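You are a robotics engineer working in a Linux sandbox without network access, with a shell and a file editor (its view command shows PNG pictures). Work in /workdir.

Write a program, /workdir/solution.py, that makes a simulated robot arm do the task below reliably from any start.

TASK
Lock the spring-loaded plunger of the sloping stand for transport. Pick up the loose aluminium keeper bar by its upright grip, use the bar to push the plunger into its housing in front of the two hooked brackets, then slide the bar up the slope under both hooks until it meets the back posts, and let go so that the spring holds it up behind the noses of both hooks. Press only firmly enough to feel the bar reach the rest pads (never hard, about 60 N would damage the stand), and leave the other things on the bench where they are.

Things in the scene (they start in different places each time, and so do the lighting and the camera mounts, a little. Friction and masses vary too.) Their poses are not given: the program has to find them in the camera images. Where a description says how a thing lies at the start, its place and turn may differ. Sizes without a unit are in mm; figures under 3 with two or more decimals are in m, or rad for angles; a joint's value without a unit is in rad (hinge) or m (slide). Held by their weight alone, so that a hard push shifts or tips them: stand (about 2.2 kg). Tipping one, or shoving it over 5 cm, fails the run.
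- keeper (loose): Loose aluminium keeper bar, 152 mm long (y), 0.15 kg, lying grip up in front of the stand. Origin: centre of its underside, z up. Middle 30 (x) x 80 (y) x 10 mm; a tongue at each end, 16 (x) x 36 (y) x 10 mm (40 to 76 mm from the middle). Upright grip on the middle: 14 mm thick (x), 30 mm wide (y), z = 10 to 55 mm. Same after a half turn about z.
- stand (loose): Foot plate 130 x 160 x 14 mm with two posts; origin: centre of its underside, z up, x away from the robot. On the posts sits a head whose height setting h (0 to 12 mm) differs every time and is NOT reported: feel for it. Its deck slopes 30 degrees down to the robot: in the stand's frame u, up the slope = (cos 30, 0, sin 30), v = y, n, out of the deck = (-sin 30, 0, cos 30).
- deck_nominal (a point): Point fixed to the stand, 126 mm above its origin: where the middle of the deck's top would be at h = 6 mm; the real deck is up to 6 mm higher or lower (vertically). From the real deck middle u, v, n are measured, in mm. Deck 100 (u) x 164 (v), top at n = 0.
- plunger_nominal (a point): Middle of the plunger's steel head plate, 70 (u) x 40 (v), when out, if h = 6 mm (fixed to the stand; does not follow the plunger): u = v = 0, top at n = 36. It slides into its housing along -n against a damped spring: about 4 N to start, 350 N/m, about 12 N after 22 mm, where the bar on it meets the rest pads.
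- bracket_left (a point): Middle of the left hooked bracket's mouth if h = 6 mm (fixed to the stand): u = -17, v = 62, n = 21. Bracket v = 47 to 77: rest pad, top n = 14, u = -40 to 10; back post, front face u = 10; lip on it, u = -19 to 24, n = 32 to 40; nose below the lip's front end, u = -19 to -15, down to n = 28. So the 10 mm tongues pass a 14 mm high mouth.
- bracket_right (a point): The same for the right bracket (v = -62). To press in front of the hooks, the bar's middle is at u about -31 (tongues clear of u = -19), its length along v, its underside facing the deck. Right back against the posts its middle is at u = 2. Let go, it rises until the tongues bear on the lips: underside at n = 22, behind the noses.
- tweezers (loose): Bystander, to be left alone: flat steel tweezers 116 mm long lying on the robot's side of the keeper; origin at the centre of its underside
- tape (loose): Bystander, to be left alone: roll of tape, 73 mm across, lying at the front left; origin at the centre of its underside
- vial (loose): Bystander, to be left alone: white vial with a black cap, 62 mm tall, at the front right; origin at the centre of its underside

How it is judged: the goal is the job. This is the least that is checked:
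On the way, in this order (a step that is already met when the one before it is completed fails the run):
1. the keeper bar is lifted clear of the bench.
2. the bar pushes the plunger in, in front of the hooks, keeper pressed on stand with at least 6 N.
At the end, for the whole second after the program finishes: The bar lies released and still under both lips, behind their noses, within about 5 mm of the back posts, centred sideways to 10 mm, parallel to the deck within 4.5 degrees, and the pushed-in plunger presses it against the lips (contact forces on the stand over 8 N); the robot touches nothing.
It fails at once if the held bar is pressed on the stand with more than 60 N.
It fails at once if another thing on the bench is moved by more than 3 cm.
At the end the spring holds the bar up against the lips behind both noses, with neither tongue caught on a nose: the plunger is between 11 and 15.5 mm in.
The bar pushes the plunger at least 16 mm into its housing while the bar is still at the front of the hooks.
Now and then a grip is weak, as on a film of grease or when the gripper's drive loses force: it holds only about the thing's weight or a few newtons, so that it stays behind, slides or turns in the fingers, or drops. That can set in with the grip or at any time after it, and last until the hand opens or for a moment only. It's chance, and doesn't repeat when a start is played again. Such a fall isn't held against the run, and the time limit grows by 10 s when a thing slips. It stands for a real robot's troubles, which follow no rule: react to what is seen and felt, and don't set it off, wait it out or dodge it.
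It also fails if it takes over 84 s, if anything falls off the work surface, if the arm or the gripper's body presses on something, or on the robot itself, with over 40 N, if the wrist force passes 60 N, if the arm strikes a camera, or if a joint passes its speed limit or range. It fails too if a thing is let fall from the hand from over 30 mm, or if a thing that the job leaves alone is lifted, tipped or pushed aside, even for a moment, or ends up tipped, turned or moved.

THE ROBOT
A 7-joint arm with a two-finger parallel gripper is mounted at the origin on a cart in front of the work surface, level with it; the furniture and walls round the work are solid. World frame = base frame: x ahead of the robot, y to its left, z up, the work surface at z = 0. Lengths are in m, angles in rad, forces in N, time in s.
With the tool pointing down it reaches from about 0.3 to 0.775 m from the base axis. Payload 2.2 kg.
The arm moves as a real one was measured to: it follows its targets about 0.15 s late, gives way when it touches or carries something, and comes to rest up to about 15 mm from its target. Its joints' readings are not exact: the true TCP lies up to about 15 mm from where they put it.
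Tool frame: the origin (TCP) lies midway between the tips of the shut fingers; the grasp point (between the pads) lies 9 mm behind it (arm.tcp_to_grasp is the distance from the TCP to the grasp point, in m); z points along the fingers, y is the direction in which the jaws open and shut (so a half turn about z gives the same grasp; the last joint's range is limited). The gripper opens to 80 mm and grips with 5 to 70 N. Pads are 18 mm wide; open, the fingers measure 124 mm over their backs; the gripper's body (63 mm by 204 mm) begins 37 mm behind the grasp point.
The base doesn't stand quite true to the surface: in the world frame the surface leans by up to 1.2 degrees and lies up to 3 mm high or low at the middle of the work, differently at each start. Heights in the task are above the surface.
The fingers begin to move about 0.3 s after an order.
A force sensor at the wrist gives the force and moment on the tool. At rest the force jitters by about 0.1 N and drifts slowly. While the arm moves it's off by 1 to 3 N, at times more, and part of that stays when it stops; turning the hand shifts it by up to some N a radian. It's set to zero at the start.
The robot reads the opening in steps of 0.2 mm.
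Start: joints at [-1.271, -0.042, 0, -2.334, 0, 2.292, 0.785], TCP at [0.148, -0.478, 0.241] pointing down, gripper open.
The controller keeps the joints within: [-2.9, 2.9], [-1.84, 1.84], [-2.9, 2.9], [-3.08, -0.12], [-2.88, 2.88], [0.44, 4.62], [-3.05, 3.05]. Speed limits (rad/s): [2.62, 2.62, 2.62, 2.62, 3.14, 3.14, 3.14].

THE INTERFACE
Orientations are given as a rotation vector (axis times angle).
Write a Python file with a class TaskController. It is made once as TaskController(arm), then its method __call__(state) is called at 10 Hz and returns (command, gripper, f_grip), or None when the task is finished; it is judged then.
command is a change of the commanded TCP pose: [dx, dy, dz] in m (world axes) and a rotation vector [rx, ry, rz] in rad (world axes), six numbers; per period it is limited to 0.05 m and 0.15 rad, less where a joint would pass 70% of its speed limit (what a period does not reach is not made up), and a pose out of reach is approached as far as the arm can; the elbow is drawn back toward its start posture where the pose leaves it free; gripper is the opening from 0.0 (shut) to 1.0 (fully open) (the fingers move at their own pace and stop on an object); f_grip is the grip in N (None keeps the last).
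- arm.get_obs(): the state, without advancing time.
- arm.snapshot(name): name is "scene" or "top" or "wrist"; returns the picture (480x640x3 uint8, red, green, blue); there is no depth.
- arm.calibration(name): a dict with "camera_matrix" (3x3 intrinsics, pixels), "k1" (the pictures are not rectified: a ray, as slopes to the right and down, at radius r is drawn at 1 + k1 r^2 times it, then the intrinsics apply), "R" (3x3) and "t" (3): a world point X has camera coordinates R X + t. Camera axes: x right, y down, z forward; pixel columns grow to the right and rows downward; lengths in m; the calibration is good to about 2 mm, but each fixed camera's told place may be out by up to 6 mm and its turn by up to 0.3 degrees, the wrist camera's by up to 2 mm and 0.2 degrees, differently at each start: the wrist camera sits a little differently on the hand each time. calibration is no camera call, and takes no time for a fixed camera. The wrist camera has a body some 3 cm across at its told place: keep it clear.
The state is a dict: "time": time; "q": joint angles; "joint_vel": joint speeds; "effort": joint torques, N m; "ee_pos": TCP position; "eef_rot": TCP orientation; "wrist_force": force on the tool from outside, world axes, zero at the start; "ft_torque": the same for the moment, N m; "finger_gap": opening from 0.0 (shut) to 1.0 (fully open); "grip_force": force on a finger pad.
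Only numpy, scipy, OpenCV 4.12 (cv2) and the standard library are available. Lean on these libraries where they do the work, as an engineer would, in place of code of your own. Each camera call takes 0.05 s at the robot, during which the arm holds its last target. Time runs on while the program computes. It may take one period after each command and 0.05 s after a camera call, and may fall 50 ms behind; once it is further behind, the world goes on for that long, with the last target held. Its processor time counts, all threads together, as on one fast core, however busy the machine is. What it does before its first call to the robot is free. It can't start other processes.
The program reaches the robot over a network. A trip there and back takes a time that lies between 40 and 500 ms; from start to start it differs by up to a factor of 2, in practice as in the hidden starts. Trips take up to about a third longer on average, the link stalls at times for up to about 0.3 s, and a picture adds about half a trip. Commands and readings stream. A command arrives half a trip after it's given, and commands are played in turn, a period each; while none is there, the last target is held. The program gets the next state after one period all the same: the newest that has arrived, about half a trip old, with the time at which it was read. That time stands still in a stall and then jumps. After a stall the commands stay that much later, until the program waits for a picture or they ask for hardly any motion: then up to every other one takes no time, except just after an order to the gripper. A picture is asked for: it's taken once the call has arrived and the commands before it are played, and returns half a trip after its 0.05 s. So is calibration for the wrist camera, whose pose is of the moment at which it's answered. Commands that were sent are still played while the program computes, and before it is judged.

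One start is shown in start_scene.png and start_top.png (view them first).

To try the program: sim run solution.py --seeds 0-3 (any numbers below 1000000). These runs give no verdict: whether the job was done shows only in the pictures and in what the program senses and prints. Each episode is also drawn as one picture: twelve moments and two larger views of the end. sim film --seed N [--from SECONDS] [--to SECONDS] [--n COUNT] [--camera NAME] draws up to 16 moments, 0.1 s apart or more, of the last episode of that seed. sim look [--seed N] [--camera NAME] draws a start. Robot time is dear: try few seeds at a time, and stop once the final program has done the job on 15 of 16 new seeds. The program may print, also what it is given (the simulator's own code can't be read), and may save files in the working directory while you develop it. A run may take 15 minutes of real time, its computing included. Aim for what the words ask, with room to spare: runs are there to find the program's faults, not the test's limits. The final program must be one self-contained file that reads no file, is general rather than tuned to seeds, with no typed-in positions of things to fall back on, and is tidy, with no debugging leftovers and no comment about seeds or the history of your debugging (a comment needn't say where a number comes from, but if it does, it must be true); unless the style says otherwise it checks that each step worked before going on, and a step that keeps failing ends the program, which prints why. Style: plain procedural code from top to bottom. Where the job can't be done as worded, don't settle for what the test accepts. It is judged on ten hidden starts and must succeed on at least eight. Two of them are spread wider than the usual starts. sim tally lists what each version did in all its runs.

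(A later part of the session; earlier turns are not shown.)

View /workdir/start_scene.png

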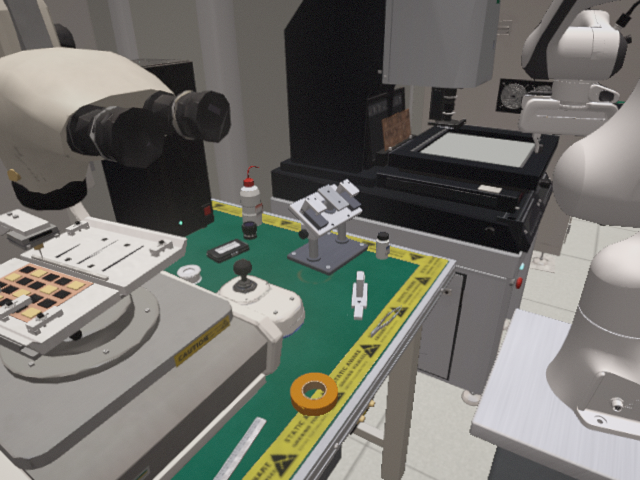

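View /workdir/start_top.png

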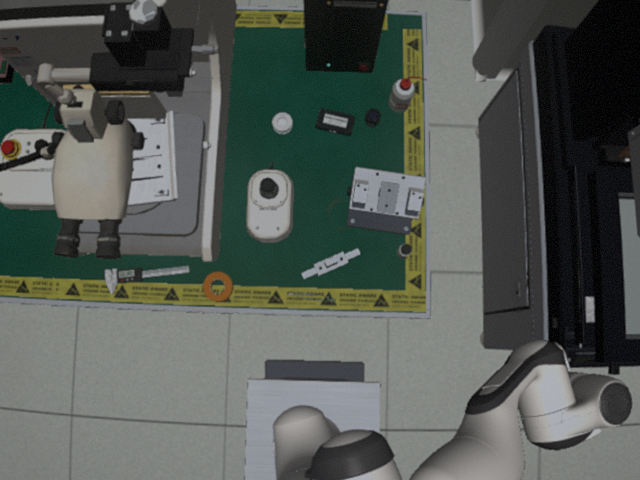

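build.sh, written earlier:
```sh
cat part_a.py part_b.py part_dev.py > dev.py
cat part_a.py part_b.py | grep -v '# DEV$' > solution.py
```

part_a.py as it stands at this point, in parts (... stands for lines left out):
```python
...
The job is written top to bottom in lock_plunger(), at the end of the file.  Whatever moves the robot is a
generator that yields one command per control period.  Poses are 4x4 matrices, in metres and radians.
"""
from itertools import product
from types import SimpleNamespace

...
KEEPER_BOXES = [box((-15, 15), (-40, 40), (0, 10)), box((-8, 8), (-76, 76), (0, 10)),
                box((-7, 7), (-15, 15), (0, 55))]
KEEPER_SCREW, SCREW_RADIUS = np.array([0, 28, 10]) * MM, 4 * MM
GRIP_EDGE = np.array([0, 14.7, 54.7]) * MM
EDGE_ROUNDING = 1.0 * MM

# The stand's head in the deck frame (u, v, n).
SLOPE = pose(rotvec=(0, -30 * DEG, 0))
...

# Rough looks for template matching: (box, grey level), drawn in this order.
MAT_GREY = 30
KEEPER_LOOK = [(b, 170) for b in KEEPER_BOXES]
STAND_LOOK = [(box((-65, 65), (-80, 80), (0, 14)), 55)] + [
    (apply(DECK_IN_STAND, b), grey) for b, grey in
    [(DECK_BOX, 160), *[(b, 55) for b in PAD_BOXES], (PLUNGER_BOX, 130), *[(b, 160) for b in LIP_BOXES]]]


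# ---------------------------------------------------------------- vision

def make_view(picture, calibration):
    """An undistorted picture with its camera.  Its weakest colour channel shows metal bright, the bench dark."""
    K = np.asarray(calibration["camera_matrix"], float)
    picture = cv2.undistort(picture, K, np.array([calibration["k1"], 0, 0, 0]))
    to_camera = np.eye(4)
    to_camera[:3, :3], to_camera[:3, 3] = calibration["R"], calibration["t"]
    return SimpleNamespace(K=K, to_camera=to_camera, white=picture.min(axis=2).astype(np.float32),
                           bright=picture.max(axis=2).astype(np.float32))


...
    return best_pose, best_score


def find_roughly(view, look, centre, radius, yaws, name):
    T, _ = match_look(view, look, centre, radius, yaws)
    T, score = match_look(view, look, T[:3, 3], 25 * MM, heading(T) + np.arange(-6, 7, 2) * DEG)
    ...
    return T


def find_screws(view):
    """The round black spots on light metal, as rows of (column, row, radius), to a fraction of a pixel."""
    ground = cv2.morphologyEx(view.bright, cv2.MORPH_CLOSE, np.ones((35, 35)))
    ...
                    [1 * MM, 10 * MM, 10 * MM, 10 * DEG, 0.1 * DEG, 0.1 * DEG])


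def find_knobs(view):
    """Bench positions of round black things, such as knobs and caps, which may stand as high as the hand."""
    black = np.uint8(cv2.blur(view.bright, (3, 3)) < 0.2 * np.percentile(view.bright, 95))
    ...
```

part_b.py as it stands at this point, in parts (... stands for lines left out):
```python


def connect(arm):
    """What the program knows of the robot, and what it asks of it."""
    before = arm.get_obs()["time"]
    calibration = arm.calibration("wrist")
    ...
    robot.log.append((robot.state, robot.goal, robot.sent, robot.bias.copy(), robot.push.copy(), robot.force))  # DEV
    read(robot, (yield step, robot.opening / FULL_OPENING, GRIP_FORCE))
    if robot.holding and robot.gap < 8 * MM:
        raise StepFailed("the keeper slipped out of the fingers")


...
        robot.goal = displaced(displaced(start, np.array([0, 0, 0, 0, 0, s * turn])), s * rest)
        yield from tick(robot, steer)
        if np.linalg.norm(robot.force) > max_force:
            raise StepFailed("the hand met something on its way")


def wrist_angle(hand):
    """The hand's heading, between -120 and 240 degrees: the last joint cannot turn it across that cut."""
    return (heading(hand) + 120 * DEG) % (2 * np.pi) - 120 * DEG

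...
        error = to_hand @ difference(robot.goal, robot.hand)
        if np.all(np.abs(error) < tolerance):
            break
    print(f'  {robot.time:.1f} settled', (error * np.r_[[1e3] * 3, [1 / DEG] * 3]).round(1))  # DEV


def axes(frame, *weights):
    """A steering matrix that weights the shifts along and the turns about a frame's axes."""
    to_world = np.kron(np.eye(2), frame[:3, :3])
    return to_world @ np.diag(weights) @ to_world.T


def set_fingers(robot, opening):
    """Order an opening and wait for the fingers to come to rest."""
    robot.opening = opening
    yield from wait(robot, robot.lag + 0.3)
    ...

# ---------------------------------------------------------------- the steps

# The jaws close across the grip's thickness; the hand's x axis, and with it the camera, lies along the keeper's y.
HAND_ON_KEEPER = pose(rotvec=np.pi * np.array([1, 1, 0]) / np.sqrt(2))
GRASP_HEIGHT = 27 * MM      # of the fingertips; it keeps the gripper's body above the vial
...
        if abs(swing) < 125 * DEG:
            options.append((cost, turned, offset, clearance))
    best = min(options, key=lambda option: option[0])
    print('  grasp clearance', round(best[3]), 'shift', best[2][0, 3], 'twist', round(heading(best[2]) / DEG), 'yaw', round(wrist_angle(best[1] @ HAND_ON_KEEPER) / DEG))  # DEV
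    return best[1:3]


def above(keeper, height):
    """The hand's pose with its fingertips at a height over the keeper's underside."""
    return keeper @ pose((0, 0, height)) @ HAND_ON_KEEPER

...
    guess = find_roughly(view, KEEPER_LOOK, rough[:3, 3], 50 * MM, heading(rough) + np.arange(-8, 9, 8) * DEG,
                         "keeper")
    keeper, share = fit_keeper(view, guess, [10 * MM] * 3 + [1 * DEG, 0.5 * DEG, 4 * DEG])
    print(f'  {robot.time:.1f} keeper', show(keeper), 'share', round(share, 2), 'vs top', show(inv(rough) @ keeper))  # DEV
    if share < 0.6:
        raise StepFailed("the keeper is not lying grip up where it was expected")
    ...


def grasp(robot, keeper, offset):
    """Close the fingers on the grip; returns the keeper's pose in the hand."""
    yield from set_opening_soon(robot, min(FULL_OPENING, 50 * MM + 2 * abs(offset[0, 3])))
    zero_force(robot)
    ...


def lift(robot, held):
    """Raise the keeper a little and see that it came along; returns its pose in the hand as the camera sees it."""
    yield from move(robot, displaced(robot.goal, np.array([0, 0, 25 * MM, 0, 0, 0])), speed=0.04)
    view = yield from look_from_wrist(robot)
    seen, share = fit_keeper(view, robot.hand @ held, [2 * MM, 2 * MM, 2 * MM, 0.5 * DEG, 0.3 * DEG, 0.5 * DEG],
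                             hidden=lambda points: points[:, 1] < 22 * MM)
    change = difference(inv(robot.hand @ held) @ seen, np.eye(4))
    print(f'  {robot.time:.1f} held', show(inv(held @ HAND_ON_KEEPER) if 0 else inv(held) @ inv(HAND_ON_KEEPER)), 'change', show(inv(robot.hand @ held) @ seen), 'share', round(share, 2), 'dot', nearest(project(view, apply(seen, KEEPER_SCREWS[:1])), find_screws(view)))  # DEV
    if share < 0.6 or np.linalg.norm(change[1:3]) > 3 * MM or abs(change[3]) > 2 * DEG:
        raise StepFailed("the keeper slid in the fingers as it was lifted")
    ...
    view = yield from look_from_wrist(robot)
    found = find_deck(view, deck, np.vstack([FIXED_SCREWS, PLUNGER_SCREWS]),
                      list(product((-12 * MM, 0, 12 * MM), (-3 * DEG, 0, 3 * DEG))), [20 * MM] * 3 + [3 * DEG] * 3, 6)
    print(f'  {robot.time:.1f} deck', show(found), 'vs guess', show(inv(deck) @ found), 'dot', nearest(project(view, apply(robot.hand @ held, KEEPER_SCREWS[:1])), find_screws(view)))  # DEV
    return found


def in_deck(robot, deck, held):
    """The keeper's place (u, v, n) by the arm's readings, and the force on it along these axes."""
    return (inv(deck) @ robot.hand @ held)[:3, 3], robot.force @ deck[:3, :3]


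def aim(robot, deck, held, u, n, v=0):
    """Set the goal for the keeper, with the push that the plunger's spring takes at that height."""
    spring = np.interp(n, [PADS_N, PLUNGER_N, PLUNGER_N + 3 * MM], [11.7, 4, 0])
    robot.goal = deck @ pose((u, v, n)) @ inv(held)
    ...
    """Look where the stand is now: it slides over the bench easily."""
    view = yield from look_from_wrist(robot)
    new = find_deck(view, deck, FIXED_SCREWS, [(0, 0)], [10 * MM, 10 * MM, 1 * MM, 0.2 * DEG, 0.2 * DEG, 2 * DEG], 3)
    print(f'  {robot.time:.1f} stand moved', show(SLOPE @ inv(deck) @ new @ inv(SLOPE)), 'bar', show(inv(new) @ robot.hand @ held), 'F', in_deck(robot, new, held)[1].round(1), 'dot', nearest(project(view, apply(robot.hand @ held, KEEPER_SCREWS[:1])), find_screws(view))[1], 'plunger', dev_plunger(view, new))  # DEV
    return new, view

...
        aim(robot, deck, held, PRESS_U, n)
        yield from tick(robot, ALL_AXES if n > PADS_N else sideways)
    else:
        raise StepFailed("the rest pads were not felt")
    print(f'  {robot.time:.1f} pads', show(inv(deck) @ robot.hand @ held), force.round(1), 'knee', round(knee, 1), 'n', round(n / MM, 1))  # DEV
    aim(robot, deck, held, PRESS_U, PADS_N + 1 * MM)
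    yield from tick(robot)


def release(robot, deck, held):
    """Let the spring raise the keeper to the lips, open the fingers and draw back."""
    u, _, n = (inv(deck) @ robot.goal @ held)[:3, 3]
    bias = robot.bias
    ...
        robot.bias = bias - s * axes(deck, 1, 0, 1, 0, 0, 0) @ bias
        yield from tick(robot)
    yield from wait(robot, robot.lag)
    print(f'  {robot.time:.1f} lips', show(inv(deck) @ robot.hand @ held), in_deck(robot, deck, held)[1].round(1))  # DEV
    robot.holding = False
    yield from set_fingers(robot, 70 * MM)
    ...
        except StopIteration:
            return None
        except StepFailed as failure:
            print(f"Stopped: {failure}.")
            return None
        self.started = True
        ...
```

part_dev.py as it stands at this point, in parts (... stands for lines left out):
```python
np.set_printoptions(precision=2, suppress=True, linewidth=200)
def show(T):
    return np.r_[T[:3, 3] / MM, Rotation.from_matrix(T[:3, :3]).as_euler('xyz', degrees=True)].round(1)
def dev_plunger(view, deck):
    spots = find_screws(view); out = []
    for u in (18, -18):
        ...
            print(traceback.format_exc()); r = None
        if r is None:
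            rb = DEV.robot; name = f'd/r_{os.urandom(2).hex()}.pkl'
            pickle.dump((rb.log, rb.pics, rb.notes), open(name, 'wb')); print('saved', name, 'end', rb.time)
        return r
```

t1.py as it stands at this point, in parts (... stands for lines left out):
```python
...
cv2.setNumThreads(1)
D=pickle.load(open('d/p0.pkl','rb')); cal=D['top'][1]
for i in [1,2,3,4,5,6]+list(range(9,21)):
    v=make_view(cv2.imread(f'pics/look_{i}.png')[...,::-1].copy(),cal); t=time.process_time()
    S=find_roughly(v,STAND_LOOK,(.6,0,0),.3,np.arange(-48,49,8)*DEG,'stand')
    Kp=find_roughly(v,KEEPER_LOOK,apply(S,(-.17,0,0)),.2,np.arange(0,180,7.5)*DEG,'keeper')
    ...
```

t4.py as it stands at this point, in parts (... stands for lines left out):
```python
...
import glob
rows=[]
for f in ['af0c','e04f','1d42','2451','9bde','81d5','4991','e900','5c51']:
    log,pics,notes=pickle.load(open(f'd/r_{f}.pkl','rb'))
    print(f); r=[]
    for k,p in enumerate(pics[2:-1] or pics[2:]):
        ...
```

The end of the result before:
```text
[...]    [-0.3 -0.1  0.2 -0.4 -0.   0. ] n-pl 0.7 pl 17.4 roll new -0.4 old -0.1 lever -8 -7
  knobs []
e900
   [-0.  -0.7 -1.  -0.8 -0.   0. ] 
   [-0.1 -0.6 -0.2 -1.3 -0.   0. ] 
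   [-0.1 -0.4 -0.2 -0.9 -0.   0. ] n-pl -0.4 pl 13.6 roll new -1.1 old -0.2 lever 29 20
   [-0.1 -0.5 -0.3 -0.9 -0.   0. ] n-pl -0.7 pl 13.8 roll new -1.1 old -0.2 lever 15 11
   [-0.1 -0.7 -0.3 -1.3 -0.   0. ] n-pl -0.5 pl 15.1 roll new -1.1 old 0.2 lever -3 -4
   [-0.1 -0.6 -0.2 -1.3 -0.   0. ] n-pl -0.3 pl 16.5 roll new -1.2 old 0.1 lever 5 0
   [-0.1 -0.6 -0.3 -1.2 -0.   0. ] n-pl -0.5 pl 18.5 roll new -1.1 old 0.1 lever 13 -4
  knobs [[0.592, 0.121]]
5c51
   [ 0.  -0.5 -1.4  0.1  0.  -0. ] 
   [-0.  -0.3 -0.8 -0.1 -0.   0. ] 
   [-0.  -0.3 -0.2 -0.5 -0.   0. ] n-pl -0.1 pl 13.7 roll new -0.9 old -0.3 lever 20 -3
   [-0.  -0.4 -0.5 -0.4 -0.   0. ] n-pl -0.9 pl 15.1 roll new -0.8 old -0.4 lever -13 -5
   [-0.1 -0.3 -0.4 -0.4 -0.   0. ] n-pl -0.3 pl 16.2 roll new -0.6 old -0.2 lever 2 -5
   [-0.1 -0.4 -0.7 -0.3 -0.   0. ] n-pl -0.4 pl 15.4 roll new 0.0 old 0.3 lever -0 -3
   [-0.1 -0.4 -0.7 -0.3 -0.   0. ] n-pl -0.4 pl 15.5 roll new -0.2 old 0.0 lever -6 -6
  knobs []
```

```bash
cd /workdir; python3 - <<'E'
s=open('part_a.py').read()
s=s.replace("GRIP_EDGE = np.array([0, 14.7, 54.7]) * MM","GRIP_EDGE = np.array([0, 15, 54.5]) * MM")
s=s.replace("EDGE_ROUNDING = 1.0 * MM\n","EDGE_ROUNDING = 1 * MM\nON_SIDE = pose((0, 0, 16.5 * MM), (0, 100 * DEG, 0))     # fallen over, with the grip pointing along x\n")
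s=s.replace("KEEPER_LOOK = [(b, 170) for b in KEEPER_BOXES]\n","KEEPER_LOOK = [(b, 170) for b in KEEPER_BOXES]\nFALLEN_LOOK = [(apply(ON_SIDE, b), 170) for b in KEEPER_BOXES]\n")
s=s.replace("""white=picture.min(axis=2).astype(np.float32),
                           bright=picture.max(axis=2).astype(np.float32))""","""white=picture.min(axis=2), bright=picture.max(axis=2),
                           mat=picture[..., 1] > 1.25 * picture[..., 0] + 5)""")
s=s.replace("picture = cv2.undistort(picture, K, np.array([calibration[\"k1\"], 0, 0, 0]))","picture = np.float32(cv2.undistort(picture, K, np.array([calibration[\"k1\"], 0, 0, 0])))")
s=s.replace('''def make_view(picture, calibration):''','''def world_to_camera(calibration):
    T = np.eye(4)
    T[:3, :3], T[:3, 3] = calibration["R"], calibration["t"]
    return T


def make_view(picture, calibration, to_camera=None):''')
s=s.replace('''    to_camera = np.eye(4)
    to_camera[:3, :3], to_camera[:3, 3] = calibration["R"], calibration["t"]
    return Simple''','''    if to_camera is None:
        to_camera = world_to_camera(calibration)
    return Simple''')
i=s.index('def find_roughly'); j=s.index('def find_screws')
s=s[:i]+'''def find_roughly(view, looks, centre, radius, yaws, name):
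    """Which of a thing's looks matches best, and at what pose."""
    found = []
    for look in looks:
        T, _ = match_look(view, look, centre, radius, yaws)
        found.append(match_look(view, look, T[:3, 3], 25 * MM, heading(T) + np.arange(-6, 7, 2) * DEG))
    best = np.argmax([score for _, score in found])
    print('   score', name, [round(score, 2) for _, score in found])  # DEV
    if found[best][1] < 0.6:
        raise StepFailed(f"the {name} is not to be seen")
    return looks[best], found[best][0]


'''+s[j:]
i=s.index('def find_knobs')
s=s[:i]+'''def find_plunger(view, deck):
    """The height n of the plunger's head, from whichever of its screws shows; None if neither does."""
    spots, heights = find_screws(view), np.arange(10, 38, 0.1) * MM
    for u, v, _ in PLUNGER_SCREWS:
        distances = nearest(project(view, apply(deck, [(u, v, n) for n in heights])), spots)[1]
        if distances.min() < 1.5:
            return heights[distances.argmin()]
    return None


def find_knobs(view):
    """Bench positions of large round black things: knobs, which may stand higher than the gripper's body."""
    black = np.uint8(~view.mat & (cv2.blur(view.bright, (3, 3)) < 0.8 * np.median(view.bright[view.mat])))
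    black = cv2.morphologyEx(black, cv2.MORPH_OPEN, cv2.getStructuringElement(cv2.MORPH_ELLIPSE, (13, 13)))
    _, _, stats, centres = cv2.connectedComponentsWithStats(black)
    return hit_plane(view, centres[stats[:, cv2.CC_STAT_AREA] < 500], np.eye(4), 90 * MM)


def find_free_place(view, stand, keeper):
    """The barest stretch of mat in front of the stand, as a pose that faces away from the robot."""
    bare = np.uint8(view.mat)
    outline = project(view, apply(keeper, box((-22, 22), (-84, 84), (0, 55))))
    cv2.fillConvexPoly(bare, cv2.convexHull(np.int32(outline)), 1)
    patch = np.array(list(product(range(-45, 41, 4), range(-120, 121, 4), [0]))) * MM
    places = []
    for x, y in product((-155, -170, -185), range(-120, 121, 15)):
        middle = apply(stand, (x * MM, y * MM, 0))
        place = pose(middle, (0, 0, np.arctan2(middle[1], middle[0])))
        columns, rows = np.int32(project(view, apply(place, patch))).T
        places.append((bare[rows, columns].mean(), place))
    return max(places, key=lambda place: place[0])[1]
'''
open('part_a.py','w').write(s)
E
cat > part_b.py <<'E'


# ---------------------------------------------------------------- motion

PERIOD = 0.1
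FULL_OPENING = 80 * MM
GRIP_FORCE = 70
SENSOR_IN_HAND = np.array([0, 0, -170 * MM])     # the point about which the wrist's moments are read
ALL_AXES = np.eye(6)


def connect(arm):
    """What the program knows of the robot, and what it asks of it."""
    asked = arm.get_obs()["time"]
    calibration = arm.calibration("wrist")
    state = arm.get_obs()
    hand = pose(state["ee_pos"], state["eef_rot"])
    robot = SimpleNamespace(arm=arm, calibration=calibration, hand_to_camera=world_to_camera(calibration) @ hand,
                            lag=0.3 + 1.2 * np.clip(state["time"] - asked, 0.1, 0.5),
                            goal=hand, sent=hand, past_goals=[hand], bias=np.zeros(6), push=np.zeros(6),
                            opening=FULL_OPENING, holding=False, wrench_zero=np.zeros(6))
    robot.log, robot.pics, robot.notes = [], [], {}  # DEV
    print('lag', round(robot.lag, 2))  # DEV
    read(robot, state)
    return robot


def read(robot, state):
    robot.hand = pose(state["ee_pos"], state["eef_rot"])
    robot.wrench = np.r_[state["wrist_force"], state["ft_torque"]] - robot.wrench_zero
    robot.gap = state["finger_gap"] * FULL_OPENING
    robot.weak_grip = state["grip_force"] < GRIP_FORCE / 3
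    robot.state, robot.time = state, state["time"]  # DEV


def zero_wrench(robot):
    robot.wrench_zero = robot.wrench_zero + robot.wrench
    robot.wrench = np.zeros(6)


def axes(frame, *weights):
    """A steering matrix that weights the shifts along and the turns about a frame's axes."""
    to_world = np.kron(np.eye(2), frame[:3, :3])
    return to_world @ np.diag(weights) @ to_world.T


def tick(robot, steer=None, excused=0):
    """One control period.  The arm is soft and its joints stick, so it is sent to goal + push + bias.

    The bias integrates the tracking error, less what is excused, along the axes that the matrix steer picks.
    """
    robot.past_goals = (robot.past_goals + [robot.goal])[-round(robot.lag / PERIOD):]
    if steer is not None:
        error = difference(robot.past_goals[0], robot.hand) - excused
        limit = np.repeat([20 * MM, 5 * DEG], 3)
        robot.bias = np.clip(robot.bias + 0.65 * PERIOD / robot.lag * steer @ error, -limit, limit)
    step = difference(displaced(robot.goal, robot.push + robot.bias), robot.sent)
    step /= max(1, np.linalg.norm(step[:3]) / 0.045, np.linalg.norm(step[3:]) / 0.14)
    robot.sent = displaced(robot.sent, step)
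    robot.log.append((robot.state, robot.goal, robot.sent, robot.bias.copy(), robot.push.copy(), robot.wrench[:3]))  # DEV
    read(robot, (yield step, robot.opening / FULL_OPENING, GRIP_FORCE))
    if robot.holding and robot.gap < 8 * MM:
        robot.holding = False
        raise StepFailed("the keeper slipped out of the fingers")


def wait(robot, seconds, steer=None):
    for _ in range(round(seconds / PERIOD)):
        yield from tick(robot, steer)


def wrist_angle(hand):
    """The hand's heading, between -120 and 240 degrees: the last joint cannot turn it across that cut."""
    return (heading(hand) + 120 * DEG) % (2 * np.pi) - 120 * DEG


def move_until_touch(robot, goal, speed, force, steer=None):
    """Straight to the goal with a soft start and stop; stops early and returns True on meeting a force."""
    start = robot.goal
    turn = np.array([0, 0, 0, 0, 0, wrist_angle(goal) - wrist_angle(start)])
    rest = difference(goal, displaced(start, turn))
    tilt = np.linalg.norm(rest[3:])
    seconds = max(np.linalg.norm(rest[:3]) / speed, abs(turn[5]) / 0.95 + tilt / 0.5, tilt / 0.3, 0.5)
    for s in np.linspace(0, 1, round(seconds / PERIOD) + 1)[1:]:
        s = s * s * (3 - 2 * s)
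        robot.goal = displaced(displaced(start, s * turn), s * rest)
        yield from tick(robot, steer)
        if np.linalg.norm(robot.wrench[:3]) > force:
            robot.goal = robot.hand
            return True
    return False


def move(robot, goal, speed=0.25, force=18, steer=None):
    if (yield from move_until_touch(robot, goal, speed, force, steer)):
        raise StepFailed("the hand met something on its way")


def rise(robot, height, speed=0.15):
    """Straight up, if need be, until the fingertips are at a height."""
    if height > robot.goal[2, 3]:
        yield from move(robot, pose((0, 0, height - robot.goal[2, 3])) @ robot.goal, speed, force=30)


def settle(robot, tolerance):
    """Correct the hand's pose for a while, until it is within tolerance (six numbers, in the hand's axes)."""
    to_hand = np.kron(np.eye(2), robot.goal[:3, :3].T)
    yield from wait(robot, robot.lag)
    for _ in range(20):
        if np.all(np.abs(to_hand @ difference(robot.goal, robot.hand)) < tolerance):
            break
        yield from tick(robot, ALL_AXES)
    print(f'  {robot.time:.1f} settled', (to_hand @ difference(robot.goal, robot.hand) * np.r_[[1e3] * 3, [1 / DEG] * 3]).round(1))  # DEV


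def set_fingers(robot, opening):
    """Order an opening and wait for the fingers to come to rest."""
    robot.opening, robot.holding = opening, False
    yield from wait(robot, robot.lag + 0.2)
    for _ in range(20):
        gap = robot.gap
        yield from wait(robot, 0.3)
        if abs(robot.gap - gap) < 0.5 * MM:
            break


def close_on(robot, width):
    yield from set_fingers(robot, 0)
    if abs(robot.gap - width) > 2.5 * MM:
        raise StepFailed(f"the fingers closed to {robot.gap / MM:.0f} mm where the grip has {width / MM:.0f} mm")
    robot.holding = True


def look_from_wrist(robot, pause=0.4):
    yield from wait(robot, pause)
    picture = robot.arm.snapshot("wrist")
    read(robot, robot.arm.get_obs())
    robot.past_goals = [robot.goal]
    _c = robot.hand_to_camera @ inv(robot.hand); robot.pics.append((picture, {**robot.calibration, "R": _c[:3, :3], "t": _c[:3, 3]}, robot.state))  # DEV
    return make_view(picture, robot.calibration, robot.hand_to_camera @ inv(robot.hand))


# ---------------------------------------------------------------- at the bench

# The jaws close across the grip's thickness; the hand's x axis, and with it the camera, lies along the keeper's y.
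HAND_ON_KEEPER = pose(rotvec=np.pi * np.array([1, 1, 0]) / np.sqrt(2))
GRASP_HEIGHT = 27 * MM      # of the fingertips: it keeps the gripper's body above the vial
CARRY_HEIGHT = 0.22
# Middles and half sizes of the fingers, the gripper's body, the wrist and the camera, in the hand's frame.
HAND_PARTS = np.array([[(0, 0, -23), (12, 50, 23)], [(0, 0, -88), (30, 102, 42)],
                       [(0, 0, -190), (50, 50, 60)], [(75, 0, -92), (16, 16, 16)]]) * MM


def survey(robot):
    """What the top camera shows: rough poses of the stand and the keeper, tall knobs and a free place."""
    view = make_view(robot.arm.snapshot("top"), robot.arm.calibration("top"))
    robot.pics.append((robot.arm.snapshot("top") if 0 else np.uint8(np.dstack([view.white] * 3)), robot.arm.calibration("top"), robot.state))  # DEV
    _, stand = find_roughly(view, [STAND_LOOK], (0.6, 0, 0), 0.3, np.arange(-48, 49, 8) * DEG, "stand")
    _, keeper = find_roughly(view, [KEEPER_LOOK], apply(stand, (-0.17, 0, 0)), 0.22, np.arange(0, 180, 7.5) * DEG,
                             "keeper")
    print('  knobs', [k[:2].round(3).tolist() for k in find_knobs(view) if .3 < k[0] < .8 and abs(k[1]) < .3], 'free', show(find_free_place(view, stand, keeper)))  # DEV
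    return SimpleNamespace(stand=stand, keeper=keeper, knobs=find_knobs(view),
                           free_place=find_free_place(view, stand, keeper))


def clearance(hand, bench):
    """The least distance from the hand to the stand and the knobs."""
    head = np.array(list(product(range(-50, 51, 10), range(-90, 91, 10), (-10, 0)))) * MM
    foot = np.array(list(product(range(-65, 66, 10), range(-80, 81, 10), [14]))) * MM
    knob = np.array([(20 * np.cos(a), 20 * np.sin(a), z) for a in np.arange(12) * np.pi / 6 for z in (-20, 10)]) * MM
    points = np.vstack([apply(bench.stand @ DECK_IN_STAND, head), apply(bench.stand, foot),
                        *[middle + knob for middle in bench.knobs]])
    outside = np.abs(apply(inv(hand), points)[:, None] - HAND_PARTS[:, 0]) - HAND_PARTS[:, 1]
    return np.min(np.linalg.norm(np.maximum(outside, 0), axis=2) + np.minimum(outside.max(axis=2), 0))


def above(keeper, height):
    """The hand's pose with its fingertips at a height over the keeper's underside."""
    return keeper @ pose((0, 0, height)) @ HAND_ON_KEEPER


def plan_grasp(bench):
    """The keeper's pose or its half turn, and an offset from it, that keep the hand clear of its neighbours.

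    The closing jaws draw the keeper to the offset.
    """
    options = []
    for flip, shift, twist in product((0, np.pi), np.arange(-21, 22, 7) * MM, np.array([0, -10, 10]) * DEG):
        keeper, offset = bench.keeper @ pose(rotvec=(0, 0, flip)), pose((shift, 0, 0), (0, 0, twist))
        hand = above(keeper @ offset, GRASP_HEIGHT)
        swing = abs(wrist_angle(hand) - 50 * DEG)
        cost = 5 * max(0, 8 * MM - clearance(hand, bench)) / MM + abs(shift) / MM + 2 * abs(twist) / DEG + swing
        if swing < 130 * DEG:
            options.append((cost, keeper, offset))
    best = min(options, key=lambda option: option[0]); print('  grasp clearance', round(clearance(above(best[1] @ best[2], GRASP_HEIGHT), bench) / MM), 'shift', best[2][0, 3], 'twist', round(heading(best[2]) / DEG), 'yaw', round(wrist_angle(best[1] @ HAND_ON_KEEPER) / DEG))  # DEV
    return min(options, key=lambda option: option[0])[1:]


def locate_keeper(robot, rough):
    """Look closely at the standing keeper; returns its pose as the arm's own readings put it."""
    robot.opening = FULL_OPENING
    yield from move(robot, above(rough, 135 * MM))
    view = yield from look_from_wrist(robot, pause=0.7)
    _, guess = find_roughly(view, [KEEPER_LOOK], rough[:3, 3], 50 * MM, heading(rough) + np.arange(-16, 17, 8) * DEG,
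                            "keeper")
    keeper, share = fit_keeper(view, guess, [10 * MM] * 3 + [1 * DEG, 0.5 * DEG, 4 * DEG])
    print(f'  {robot.time:.1f} keeper', show(keeper), 'share', round(share, 2), 'vs top', show(inv(rough) @ keeper))  # DEV
    if share < 0.6:
        raise StepFailed("the keeper is not standing grip up where it was expected")
    return keeper


def grasp(robot, keeper, offset):
    """Close the fingers on the grip; returns the keeper's pose in the hand."""
    robot.opening = min(FULL_OPENING, 48 * MM + 2 * abs(offset[0, 3]))
    zero_wrench(robot)
    level = axes(keeper, 1, 1, 0, 1, 1, 1)
    yield from move(robot, above(keeper @ offset, 70 * MM), speed=0.07, force=8, steer=level)
    yield from move(robot, above(keeper @ offset, GRASP_HEIGHT), speed=0.04, force=7, steer=level)
    yield from settle(robot, [2 * MM, 3 * MM, 2 * MM, 1.5 * DEG, 1 * DEG, 2 * DEG])
    yield from close_on(robot, 14 * MM)
    # The jaws centre and square the grip; its height, its place along the bar and its roll stay as they were.
    _, along, height, roll, _, _ = difference(inv(keeper) @ robot.hand, HAND_ON_KEEPER)
    return inv(pose((0, along, height), (roll, 0, 0)) @ HAND_ON_KEEPER)


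def lift(robot, held):
    """Raise the keeper a little and see that it came along; returns its pose in the hand as the camera sees it."""
    yield from rise(robot, robot.goal[2, 3] + 25 * MM, speed=0.04)
    view = yield from look_from_wrist(robot, pause=0.5)
    expected = robot.hand @ held
    seen, share = fit_keeper(view, expected, [2 * MM, 2 * MM, 2 * MM, 0.5 * DEG, 0.3 * DEG, 0.5 * DEG],
                             hidden=lambda points: points[:, 1] < 22 * MM)
    _, along, up, roll, _, _ = difference(inv(expected) @ seen, np.eye(4))
    print(f'  {robot.time:.1f} held', show(inv(held) @ inv(HAND_ON_KEEPER)), 'change', show(inv(expected) @ seen), 'share', round(share, 2), 'grip', robot.state['grip_force'])  # DEV
    if robot.weak_grip or share < 0.6 or abs(along) > 6 * MM or abs(up) > 4 * MM or abs(roll) > 3.5 * DEG:
        raise StepFailed("the grip was too weak to lift the keeper")
    return inv(robot.hand) @ seen


def put_back(robot, grasped_at):
    """Set the keeper down where the hand took it, and let go."""
    if robot.goal[2, 3] > grasped_at[2, 3] + 30 * MM:
        if np.linalg.norm(robot.goal[:2, 3] - grasped_at[:2, 3]) > 15 * MM:
            yield from rise(robot, CARRY_HEIGHT)
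            yield from move(robot, pose((0, 0, CARRY_HEIGHT - grasped_at[2, 3])) @ grasped_at, speed=0.12)
        yield from move(robot, pose((0, 0, 30 * MM)) @ grasped_at, speed=0.12)
    zero_wrench(robot)
    yield from move_until_touch(robot, pose((0, 0, -3 * MM)) @ grasped_at, speed=0.03, force=5)
    yield from wait(robot, 0.3)
    yield from set_fingers(robot, 55 * MM)


def search_bench(robot, bench):
    """Look over the bench for a keeper that fell; returns its look and its rough pose."""
    robot.opening = FULL_OPENING
    yield from rise(robot, CARRY_HEIGHT)
    middle = apply(bench.stand, (-0.13, 0, 0))
    yield from move(robot, above(pose(middle + (0, 20 * MM, 0)), 0.3))
    view = yield from look_from_wrist(robot, pause=0.6)
    return find_roughly(view, [KEEPER_LOOK, FALLEN_LOOK], middle, 0.22, np.arange(0, 360, 10) * DEG, "fallen keeper")


def stand_keeper_up(robot, bench, rough):
    """Take the fallen keeper across its grip's width and turn it far enough to drop on its underside."""
    def pinch(place, lean):
        outward = np.pi * (abs(heading(rough)) > np.pi / 2)
        return place @ pose((40 * MM, 0, 12 * MM), (0, lean, 0)) @ pose((0, 0, -8 * MM), (0, 0, outward)) @ pose(rotvec=(np.pi, 0, 0))

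    lean = max((30 * DEG, 20 * DEG, 10 * DEG), key=lambda a: min(clearance(pinch(rough, a), bench), 8 * MM))
    if clearance(pinch(rough, lean), bench) < 0:
        raise StepFailed("the keeper has fallen where the hand cannot reach it")
    over = pose((0, 0, 150 * MM)) @ pinch(rough, 0)
    yield from move(robot, over)
    view = yield from look_from_wrist(robot, pause=0.6)
    _, guess = find_roughly(view, [FALLEN_LOOK], rough[:3, 3], 40 * MM, [heading(rough)], "fallen keeper")
    keeper, share = fit_keeper(view, guess @ ON_SIDE, [10 * MM] * 3 + [3 * DEG] * 3)
    print(f'  {robot.time:.1f} fallen', show(keeper @ inv(ON_SIDE)), 'share', round(share, 2), 'lean', lean / DEG)  # DEV
    if share < 0.6:
        raise StepFailed("the fallen keeper is not lying flat on its side")
    place = keeper @ inv(ON_SIDE)
    hand = pinch(place, lean)
    robot.opening = 56 * MM
    yield from move(robot, pose((0, 0, 45 * MM)) @ hand, speed=0.1)
    zero_wrench(robot)
    yield from move(robot, hand, speed=0.04, force=10, steer=axes(place, 1, 1, 0, 1, 1, 1))
    yield from settle(robot, [3 * MM, 4 * MM, 3 * MM, 3 * DEG, 3 * DEG, 3 * DEG])
    yield from close_on(robot, 30 * MM)

    # Leaning by less than 45 degrees, the keeper rights itself when it is let go.
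    tip = max(30 * DEG, 45 * DEG - lean)
    let_go = bench.free_place @ pose((0, 0, place[2, 3] + 15 * MM * np.sin(tip)), (0, tip, 0)) @ inv(keeper) @ hand
    yield from rise(robot, 0.19)
    yield from move(robot, pose((0, 0, 0.15)) @ let_go, speed=0.15)
    yield from move(robot, pose((0, 0, 20 * MM)) @ let_go, speed=0.12)
    yield from wait(robot, robot.lag)
    zero_wrench(robot)
    yield from move_until_touch(robot, pose((0, 0, -15 * MM)) @ let_go, speed=0.02, force=3)
    yield from set_fingers(robot, 60 * MM)
    yield from rise(robot, 0.15)
    return bench.free_place


# ---------------------------------------------------------------- at the stand

VIEW_PLACE = np.array([-60, -30, 90]) * MM      # (u, v, n) from where the held keeper hides few of the stand's screws
PRESS_U, NOSE_U, CLEAR_U, POSTS_U = -32.5 * MM, -27 * MM, -7 * MM, 2 * MM
PLUNGER_N, LIPS_N, GLIDE_N, PADS_N = 36 * MM, 22 * MM, 16 * MM, 14 * MM
PADS_FORCE = 13.3       # more than the spring alone ever gives
# How the arm gives way, in the deck's axes, per newton with which it presses on the deck.
GIVE = np.array([0.2 * MM, 0, 0.95 * MM, 0, -0.06 * DEG, 0])


def check_held(robot, view, held):
    """The keeper's pose in the hand, measured anew if it has slipped, and whether it has."""
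    seen = inv(robot.hand) @ fit_held_keeper(view, robot.hand @ held)
    change = difference(inv(held) @ seen, np.eye(4))
    slipped = np.any(np.abs(change[:4]) > [1 * MM, 1.8 * MM, 2.2 * MM, 1.5 * DEG])
    if slipped:
        print(f"The keeper has slipped {np.linalg.norm(change[:3]) / MM:.0f} mm in the fingers.")
    DEV.change = show(inv(held) @ seen)[:4]  # DEV
    return seen if slipped else held, slipped


def carry_to_stand(robot, deck, held):
    """Bring the keeper over the stand; returns the deck's pose by the arm's readings, and the keeper's in the hand."""
    hover = deck @ pose(VIEW_PLACE) @ inv(held)
    yield from rise(robot, hover[2, 3] + 10 * MM, speed=0.12)
    if robot.weak_grip:
        yield from wait(robot, 0.3)
        if robot.weak_grip:
            raise StepFailed("the grip has gone weak")
    yield from move(robot, hover, speed=0.12)
    view = yield from look_from_wrist(robot, pause=0.7)
    held, _ = check_held(robot, view, held)
    _, along, height, roll, _, _ = difference(inv(held), HAND_ON_KEEPER)
    if abs(along) > 12 * MM or height > 46 * MM or abs(roll) > 8 * DEG:
        raise StepFailed("the keeper has slipped too far in the fingers")
    found = find_deck(view, deck, np.vstack([FIXED_SCREWS, PLUNGER_SCREWS]), enough=6,
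                      tries=list(product((-12 * MM, 0, 12 * MM), (-3 * DEG, 0, 3 * DEG))),
                      spread=[20 * MM] * 3 + [3 * DEG] * 3)
    print(f'  {robot.time:.1f} deck', show(found), 'vs guess', show(inv(deck) @ found), 'held', DEV.change)  # DEV
    return found, held


def keeper_on_deck(robot, deck, held):
    """The keeper's place (u, v, n) by the arm's readings, and the force on it along these axes."""
    return (inv(deck) @ robot.hand @ held)[:3, 3], robot.wrench[:3] @ deck[:3, :3]


def give_way(deck, force):
    return np.kron(np.eye(2), deck[:3, :3]) @ GIVE * force


def aim(robot, deck, held, u, n, v=0):
    """Set the goal for the keeper, with the push that the plunger's spring takes at that height."""
    robot.goal = deck @ pose((u, v, n)) @ inv(held)
    robot.push = -give_way(deck, np.interp(n, [PADS_N, PLUNGER_N, PLUNGER_N + 3 * MM], [11.5, 4, 0]))


def glide(robot, deck, held, u, n, speed=10 * MM, weave=0):
    """Move the keeper slowly over the deck, but never push hard enough up the slope to tip the stand.

    Weaving from side to side turns the friction sideways, so that less of it shoves the stand.
    """
    u0, _, n0 = (inv(deck) @ robot.goal @ held)[:3, 3]
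    steer = axes(deck, 1, weave == 0, 1, 1, 1, 1)
    count = max(3, round(np.hypot(u - u0, n - n0) / speed / PERIOD))
    for k in range(1, count + 1):
        aim(robot, deck, held, u0 + (u - u0) * k / count, n0 + (n - n0) * k / count,
            v=weave * np.sin(k * np.pi / 4) * (k < count))
        yield from tick(robot, steer)
        place, force = keeper_on_deck(robot, deck, held)
        if force[0] < -6 and u > u0:
            aim(robot, deck, held, place[0], n)
            return
    yield from wait(robot, robot.lag, steer)


def press(robot, deck, held, u):
    """Push the plunger in until the rest pads are felt, then ease off them."""
    n = (inv(deck) @ robot.goal @ held)[2, 3]
    pushes = [robot.push] * round(robot.lag / PERIOD)
    for _ in range(150):
        place, force = keeper_on_deck(robot, deck, held)
        if force[2] > PADS_FORCE:
            break
        over_lips = 42 * MM < n < 46 * MM and place[0] > u + 3 * MM
        if not over_lips and n > PADS_N - 35 * MM:
            n -= PERIOD * (13 * MM if n > 21 * MM else 6 * MM)
        aim(robot, deck, held, u, n)
        pushes = pushes[1:] + [robot.push]
        yield from tick(robot, ALL_AXES, excused=-pushes[0] - give_way(deck, force[2]))
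    else:
        raise StepFailed("the rest pads were not felt")
    print(f'  {robot.time:.1f} pads', show(inv(deck) @ robot.hand @ held), force.round(1), 'n', round(n / MM, 1))  # DEV
    aim(robot, deck, held, u, place[2] + 1.5 * MM)
    yield from tick(robot)


def take_stock(robot, deck, held):
    """Measure the stand, which slides easily, and the keeper that presses on its plunger.

    Returns the deck's pose, the keeper's pose in the hand, whether it slipped, and the plunger's height.
    """
    view = yield from look_from_wrist(robot)
    _old = deck  # DEV
    deck = find_deck(view, deck, FIXED_SCREWS, enough=2, tries=[(0, 0)],
                     spread=[10 * MM, 10 * MM, 0.7 * MM, 0.2 * DEG, 0.2 * DEG, 2 * DEG])
    held, slipped = check_held(robot, view, held)
    plunger = find_plunger(view, deck)
    keeper = inv(deck) @ robot.hand @ held
    _, _, n, roll, _, _ = difference(keeper, np.eye(4))
    force = robot.wrench[:3]
    load, felt_roll = force @ deck[:3, 2], roll
    if load > 6 and abs(roll) < 1.5 * DEG:
        # A keeper that is not level bears on one side: about 50 mm off its middle for a degree.
        arm = apply(robot.hand, SENSOR_IN_HAND) - (robot.hand @ held)[:3, 3]
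        lever = (robot.wrench[3:] + np.cross(arm, force)) @ deck[:3, 0] / load
        felt_roll = np.clip(-lever / (50 * MM), -1, 1) * DEG
    print(f'  {robot.time:.1f} stand', show(SLOPE @ inv(_old) @ deck @ inv(SLOPE))[[0, 1, 5]], 'bar', show(keeper), 'F', (force @ deck[:3, :3]).round(1), 'felt', round(felt_roll / DEG, 1), 'pl', plunger and round(plunger / MM, 1), 'held', DEV.change)  # DEV
    # The plunger's head shows the keeper's height more exactly than the fingers do.
    rise_by = 0 if plunger is None else plunger + 0.2 * MM + 20 * MM * abs(roll) - n
    held = held @ pose((0, 0, rise_by * (abs(rise_by) < 3 * MM)), (0.4 * (felt_roll - roll), 0, 0))
    return deck, held, slipped, plunger


def push_plunger_in(robot, deck, held):
    """Press in front of the hooks, and see that the plunger is right in."""
    yield from move(robot, deck @ pose((PRESS_U, 0, 70 * MM)) @ inv(held), speed=0.04)
    yield from wait(robot, robot.lag)
    zero_wrench(robot)
    for _ in range(3):
        yield from press(robot, deck, held, PRESS_U)
        deck, held, _, plunger = yield from take_stock(robot, deck, held)
        (u, _, n), _ = keeper_on_deck(robot, deck, held)
        if (n if plunger is None else plunger) < PADS_N + 2 * MM:
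            return deck, held
        print("The plunger is not right in; pressing again.")
        yield from glide(robot, deck, held, PRESS_U, n + 8 * MM)
    raise StepFailed("the plunger could not be pushed in")


def slide_under_hooks(robot, deck, held):
    """Slide to the back posts in short steps, just off the rest pads, whose friction would drag the stand along."""
    first, weave, slipped = deck, 0, False
    for _ in range(12):
        (u, _, n), _ = keeper_on_deck(robot, deck, held)
        if u > POSTS_U - 1 * MM:
            return deck, held
        if np.linalg.norm(deck[:3, 3] - first[:3, 3]) > 30 * MM:
            raise StepFailed("the stand slides along with the keeper")
        before = deck
        if robot.weak_grip and inv(held)[2, 3] < 14 * MM:
            print("The grip is weak; gripping anew while the fingertips hold the keeper down.")
            yield from set_fingers(robot, 21 * MM)
            yield from close_on(robot, 14 * MM)
        if u < CLEAR_U and (n > GLIDE_N + 2 * MM or slipped and n > GLIDE_N + 1 * MM):
            print("The keeper is too high for the hooks; pressing again.")
            u = PRESS_U if u < NOSE_U + 1.5 * MM else u
            aim(robot, deck, held, u, n)
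            yield from wait(robot, robot.lag)
            yield from press(robot, deck, held, u)
        else:
            target = next(step for step in np.array([-23, -13, -3, 3.5]) * MM if step > min(u + 4 * MM, 3 * MM))
            robot.goal = deck @ pose((u, 0, n)) @ inv(held)
            yield from glide(robot, deck, held, target, GLIDE_N + 1.5 * MM * (u > CLEAR_U),
                             speed=5 * MM if weave else 10 * MM, weave=weave * (u < CLEAR_U))
        deck, held, slipped, _ = yield from take_stock(robot, deck, held)
        if np.linalg.norm(deck[:3, 3] - before[:3, 3]) > 4 * MM:
            weave = 4 * MM
    raise StepFailed("the keeper does not reach the back posts")


def release(robot, deck, held):
    """Let the spring raise the keeper to the lips, open the fingers and draw back."""
    (_, _, n), _ = keeper_on_deck(robot, deck, held)
    bias = robot.bias
    for s in np.linspace(0, 1, 15):
        aim(robot, deck, held, POSTS_U, n + s * (LIPS_N + 3 * MM - n))
        robot.push *= 1 - s
        robot.bias = bias - s * axes(deck, 1, 0, 1, 0, 0, 0) @ bias
        yield from tick(robot)
    yield from wait(robot, robot.lag)
    print(f'  {robot.time:.1f} lips', show(inv(deck) @ robot.hand @ held), keeper_on_deck(robot, deck, held)[1].round(1))  # DEV
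    yield from set_fingers(robot, 70 * MM)
    yield from move(robot, above(deck @ pose((POSTS_U - 5 * MM, 0, 0)), 105 * MM), speed=0.06)


def check_locked(robot, deck):
    """See that the keeper lies at the back posts and that the spring holds it against the lips."""
    yield from move(robot, above(deck @ pose((-10 * MM, -30 * MM, 0)), 125 * MM), speed=0.08)
    view = yield from look_from_wrist(robot, pause=0.6)
    deck = find_deck(view, deck, FIXED_SCREWS, enough=5, tries=[(0, 0)], spread=[10 * MM] * 3 + [2 * DEG] * 3)
    screw = KEEPER_SCREW + (POSTS_U, 0, LIPS_N)
    seen, _ = nearest(project(view, apply(deck, [screw])), find_screws(view))
    u, v, _ = hit_plane(view, seen, deck, screw[2])[0] - screw
    plunger = find_plunger(view, deck)
    if abs(u) > 4 * MM or abs(v) > 8 * MM or plunger is None or abs(plunger - LIPS_N) > 1.2 * MM:
        raise StepFailed("the keeper does not lie locked behind both noses")
    print(f"Locked: the keeper is {abs(u) / MM:.1f} mm from the posts and {abs(v) / MM:.1f} mm off centre, "
          f"the plunger {(PLUNGER_N - plunger) / MM:.1f} mm in.")


# ---------------------------------------------------------------- the job

ATTEMPTS = 4


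def lock_plunger(arm):
    robot = connect(arm)
    DEV.robot = robot  # DEV
    bench = survey(robot)
    for attempt in range(1, ATTEMPTS + 1):
        rough, offset = plan_grasp(bench)
        deck = grasped_at = None
        try:
            keeper = yield from locate_keeper(robot, rough)
            held = yield from grasp(robot, keeper, offset)
            grasped_at = robot.goal
            held = yield from lift(robot, held)
            # The keeper shows how far the arm's readings are from the first look's.
            guess = pose(keeper[:3, 3] - rough[:3, 3]) @ bench.stand @ DECK_IN_STAND
            deck, held = yield from carry_to_stand(robot, guess, held)
            robot.notes.update(deck=deck, held=held)  # DEV
            deck, held = yield from push_plunger_in(robot, deck, held)
            deck, held = yield from slide_under_hooks(robot, deck, held)
            break
        except StepFailed as failure:
            if attempt == ATTEMPTS or robot.holding and deck is not None:
                raise
            print(f"Starting again: {failure}.")
            print('   at', robot.time)  # DEV
        robot.push = np.zeros(6)
        near_bench = robot.hand[2, 3] < 90 * MM
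        if robot.holding:
            with suppress(StepFailed):
                yield from put_back(robot, grasped_at)
                near_bench = True
        if grasped_at is not None and near_bench:
            bench.keeper = rough @ offset
            yield from set_fingers(robot, 55 * MM)
            yield from rise(robot, 0.11)
        else:
            look, bench.keeper = yield from search_bench(robot, bench)
            if look is FALLEN_LOOK:
                bench.keeper = yield from stand_keeper_up(robot, bench, bench.keeper)
    yield from release(robot, deck, held)
    yield from check_locked(robot, deck)


class TaskController:
    def __init__(self, arm):
        self.job, self.started = lock_plunger(arm), False

    def __call__(self, state):
        try:
            command = self.job.send(state if self.started else None)
        except StopIteration:
            return None
        except StepFailed as failure:
            print(f"Stopped: {failure}.")
            return None
        self.started = True
        return command
E
sed -i 's/^from itertools import product/from contextlib import suppress\nfrom itertools import product/' part_a.py
python3 - <<'E'
s=open('/workdir/part_dev.py').read()
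i=s.index('def dev_plunger'); j=s.index('_TC = ')
s=s[:i]+s[j:]
s=s.replace("            pickle.dump(","            g = [(round(l[0]['time'], 1), round(l[0]['grip_force'])) for a, l in zip(rb.log, rb.log[1:]) if 5 < l[0]['finger_gap'] * 80 < 16 and a[0]['finger_gap'] * 80 < 16 and l[0]['grip_force'] < 50]\n            print('low grip', g[:3], g[-2:], len(g))\n            pickle.dump(")
open('/workdir/part_dev.py','w').write(s)
E
sh build.sh
cat > t6.py <<'E'
from dev import *
D=pickle.load(open('d/p0.pkl','rb')); cal=D['top'][1]
for i in [1,2,3,4,5,6]+list(range(9,21)):
    v=make_view(cv2.imread(f'pics/look_{i}.png')[...,::-1].copy(),cal)
    print(i,[k[:2].round(3).tolist() for k in find_knobs(v) if .3<k[0]<.75 and abs(k[1])<.3],np.median(v.bright[v.mat]),v.mat.mean())
for f in ['af0c','e04f','1d42','2451','81d5','4991','e900','5c51']:
    log,pics,notes=pickle.load(open(f'd/r_{f}.pkl','rb')); held=notes['held']
    print(f,np.mean([show(inv(pose(p[2]['ee_pos'],p[2]['eef_rot'])@held)@fit_held_keeper(make_view(*p[:2]),pose(p[2]['ee_pos'],p[2]['eef_rot'])@held)) for p in pics[3:-1]],0))
E
python3 t6.py
```

```text
1 [[0.606, 0.12]] 66.0 0.14629557291666667
2 [[0.63, 0.149]] 66.0 0.145595703125
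3 [[0.618, 0.135]] 65.0 0.14142903645833332
4 [[0.618, 0.128]] 68.0 0.14342447916666667
5 [[0.59, 0.147]] 60.0 0.14083333333333334
6 [[0.607, 0.136]] 59.0 0.14129557291666667
9 [[0.629, 0.137]] 58.0 0.14257486979166667
10 [[0.627, 0.161]] 60.0 0.14081705729166666
11 [[0.604, 0.143]] 62.0 0.14108723958333333
12 [[0.617, 0.117]] 57.0 0.144873046875
13 [[0.613, 0.157]] 72.0 0.13675455729166666
14 [[0.594, 0.128]] 62.0 0.14485026041666665
15 [] 57.0 0.14065104166666667
16 [[0.632, 0.13]] 62.0 0.14272135416666668
17 [[0.599, 0.135]] 72.0 0.14680338541666665
18 [] 63.0 0.14900065104166665
19 [[0.62, 0.127]] 66.0 0.14735026041666666
20 [[0.627, 0.136]] 58.0 0.14417643229166666
af0c [-0.03 -0.32 -1.03  0.05  0.    0.  ]
e04f [-0.17 -0.03 -0.62  0.82  0.    0.  ]
1d42 [ 0.17 -2.25 -5.1  -1.35  0.    0.  ]
2451 [-0.1  -0.17 -0.67  0.17  0.    0.  ]
81d5 [-0.22  0.13  0.95 -0.57  0.    0.  ]
4991 [-0.22  0.08  0.02  0.28  0.    0.  ]
e900 [-0.1  -0.37 -0.33 -0.52  0.    0.  ]
5c51 [-0.05 -0.15 -0.62  0.27  0.    0.  ]
```

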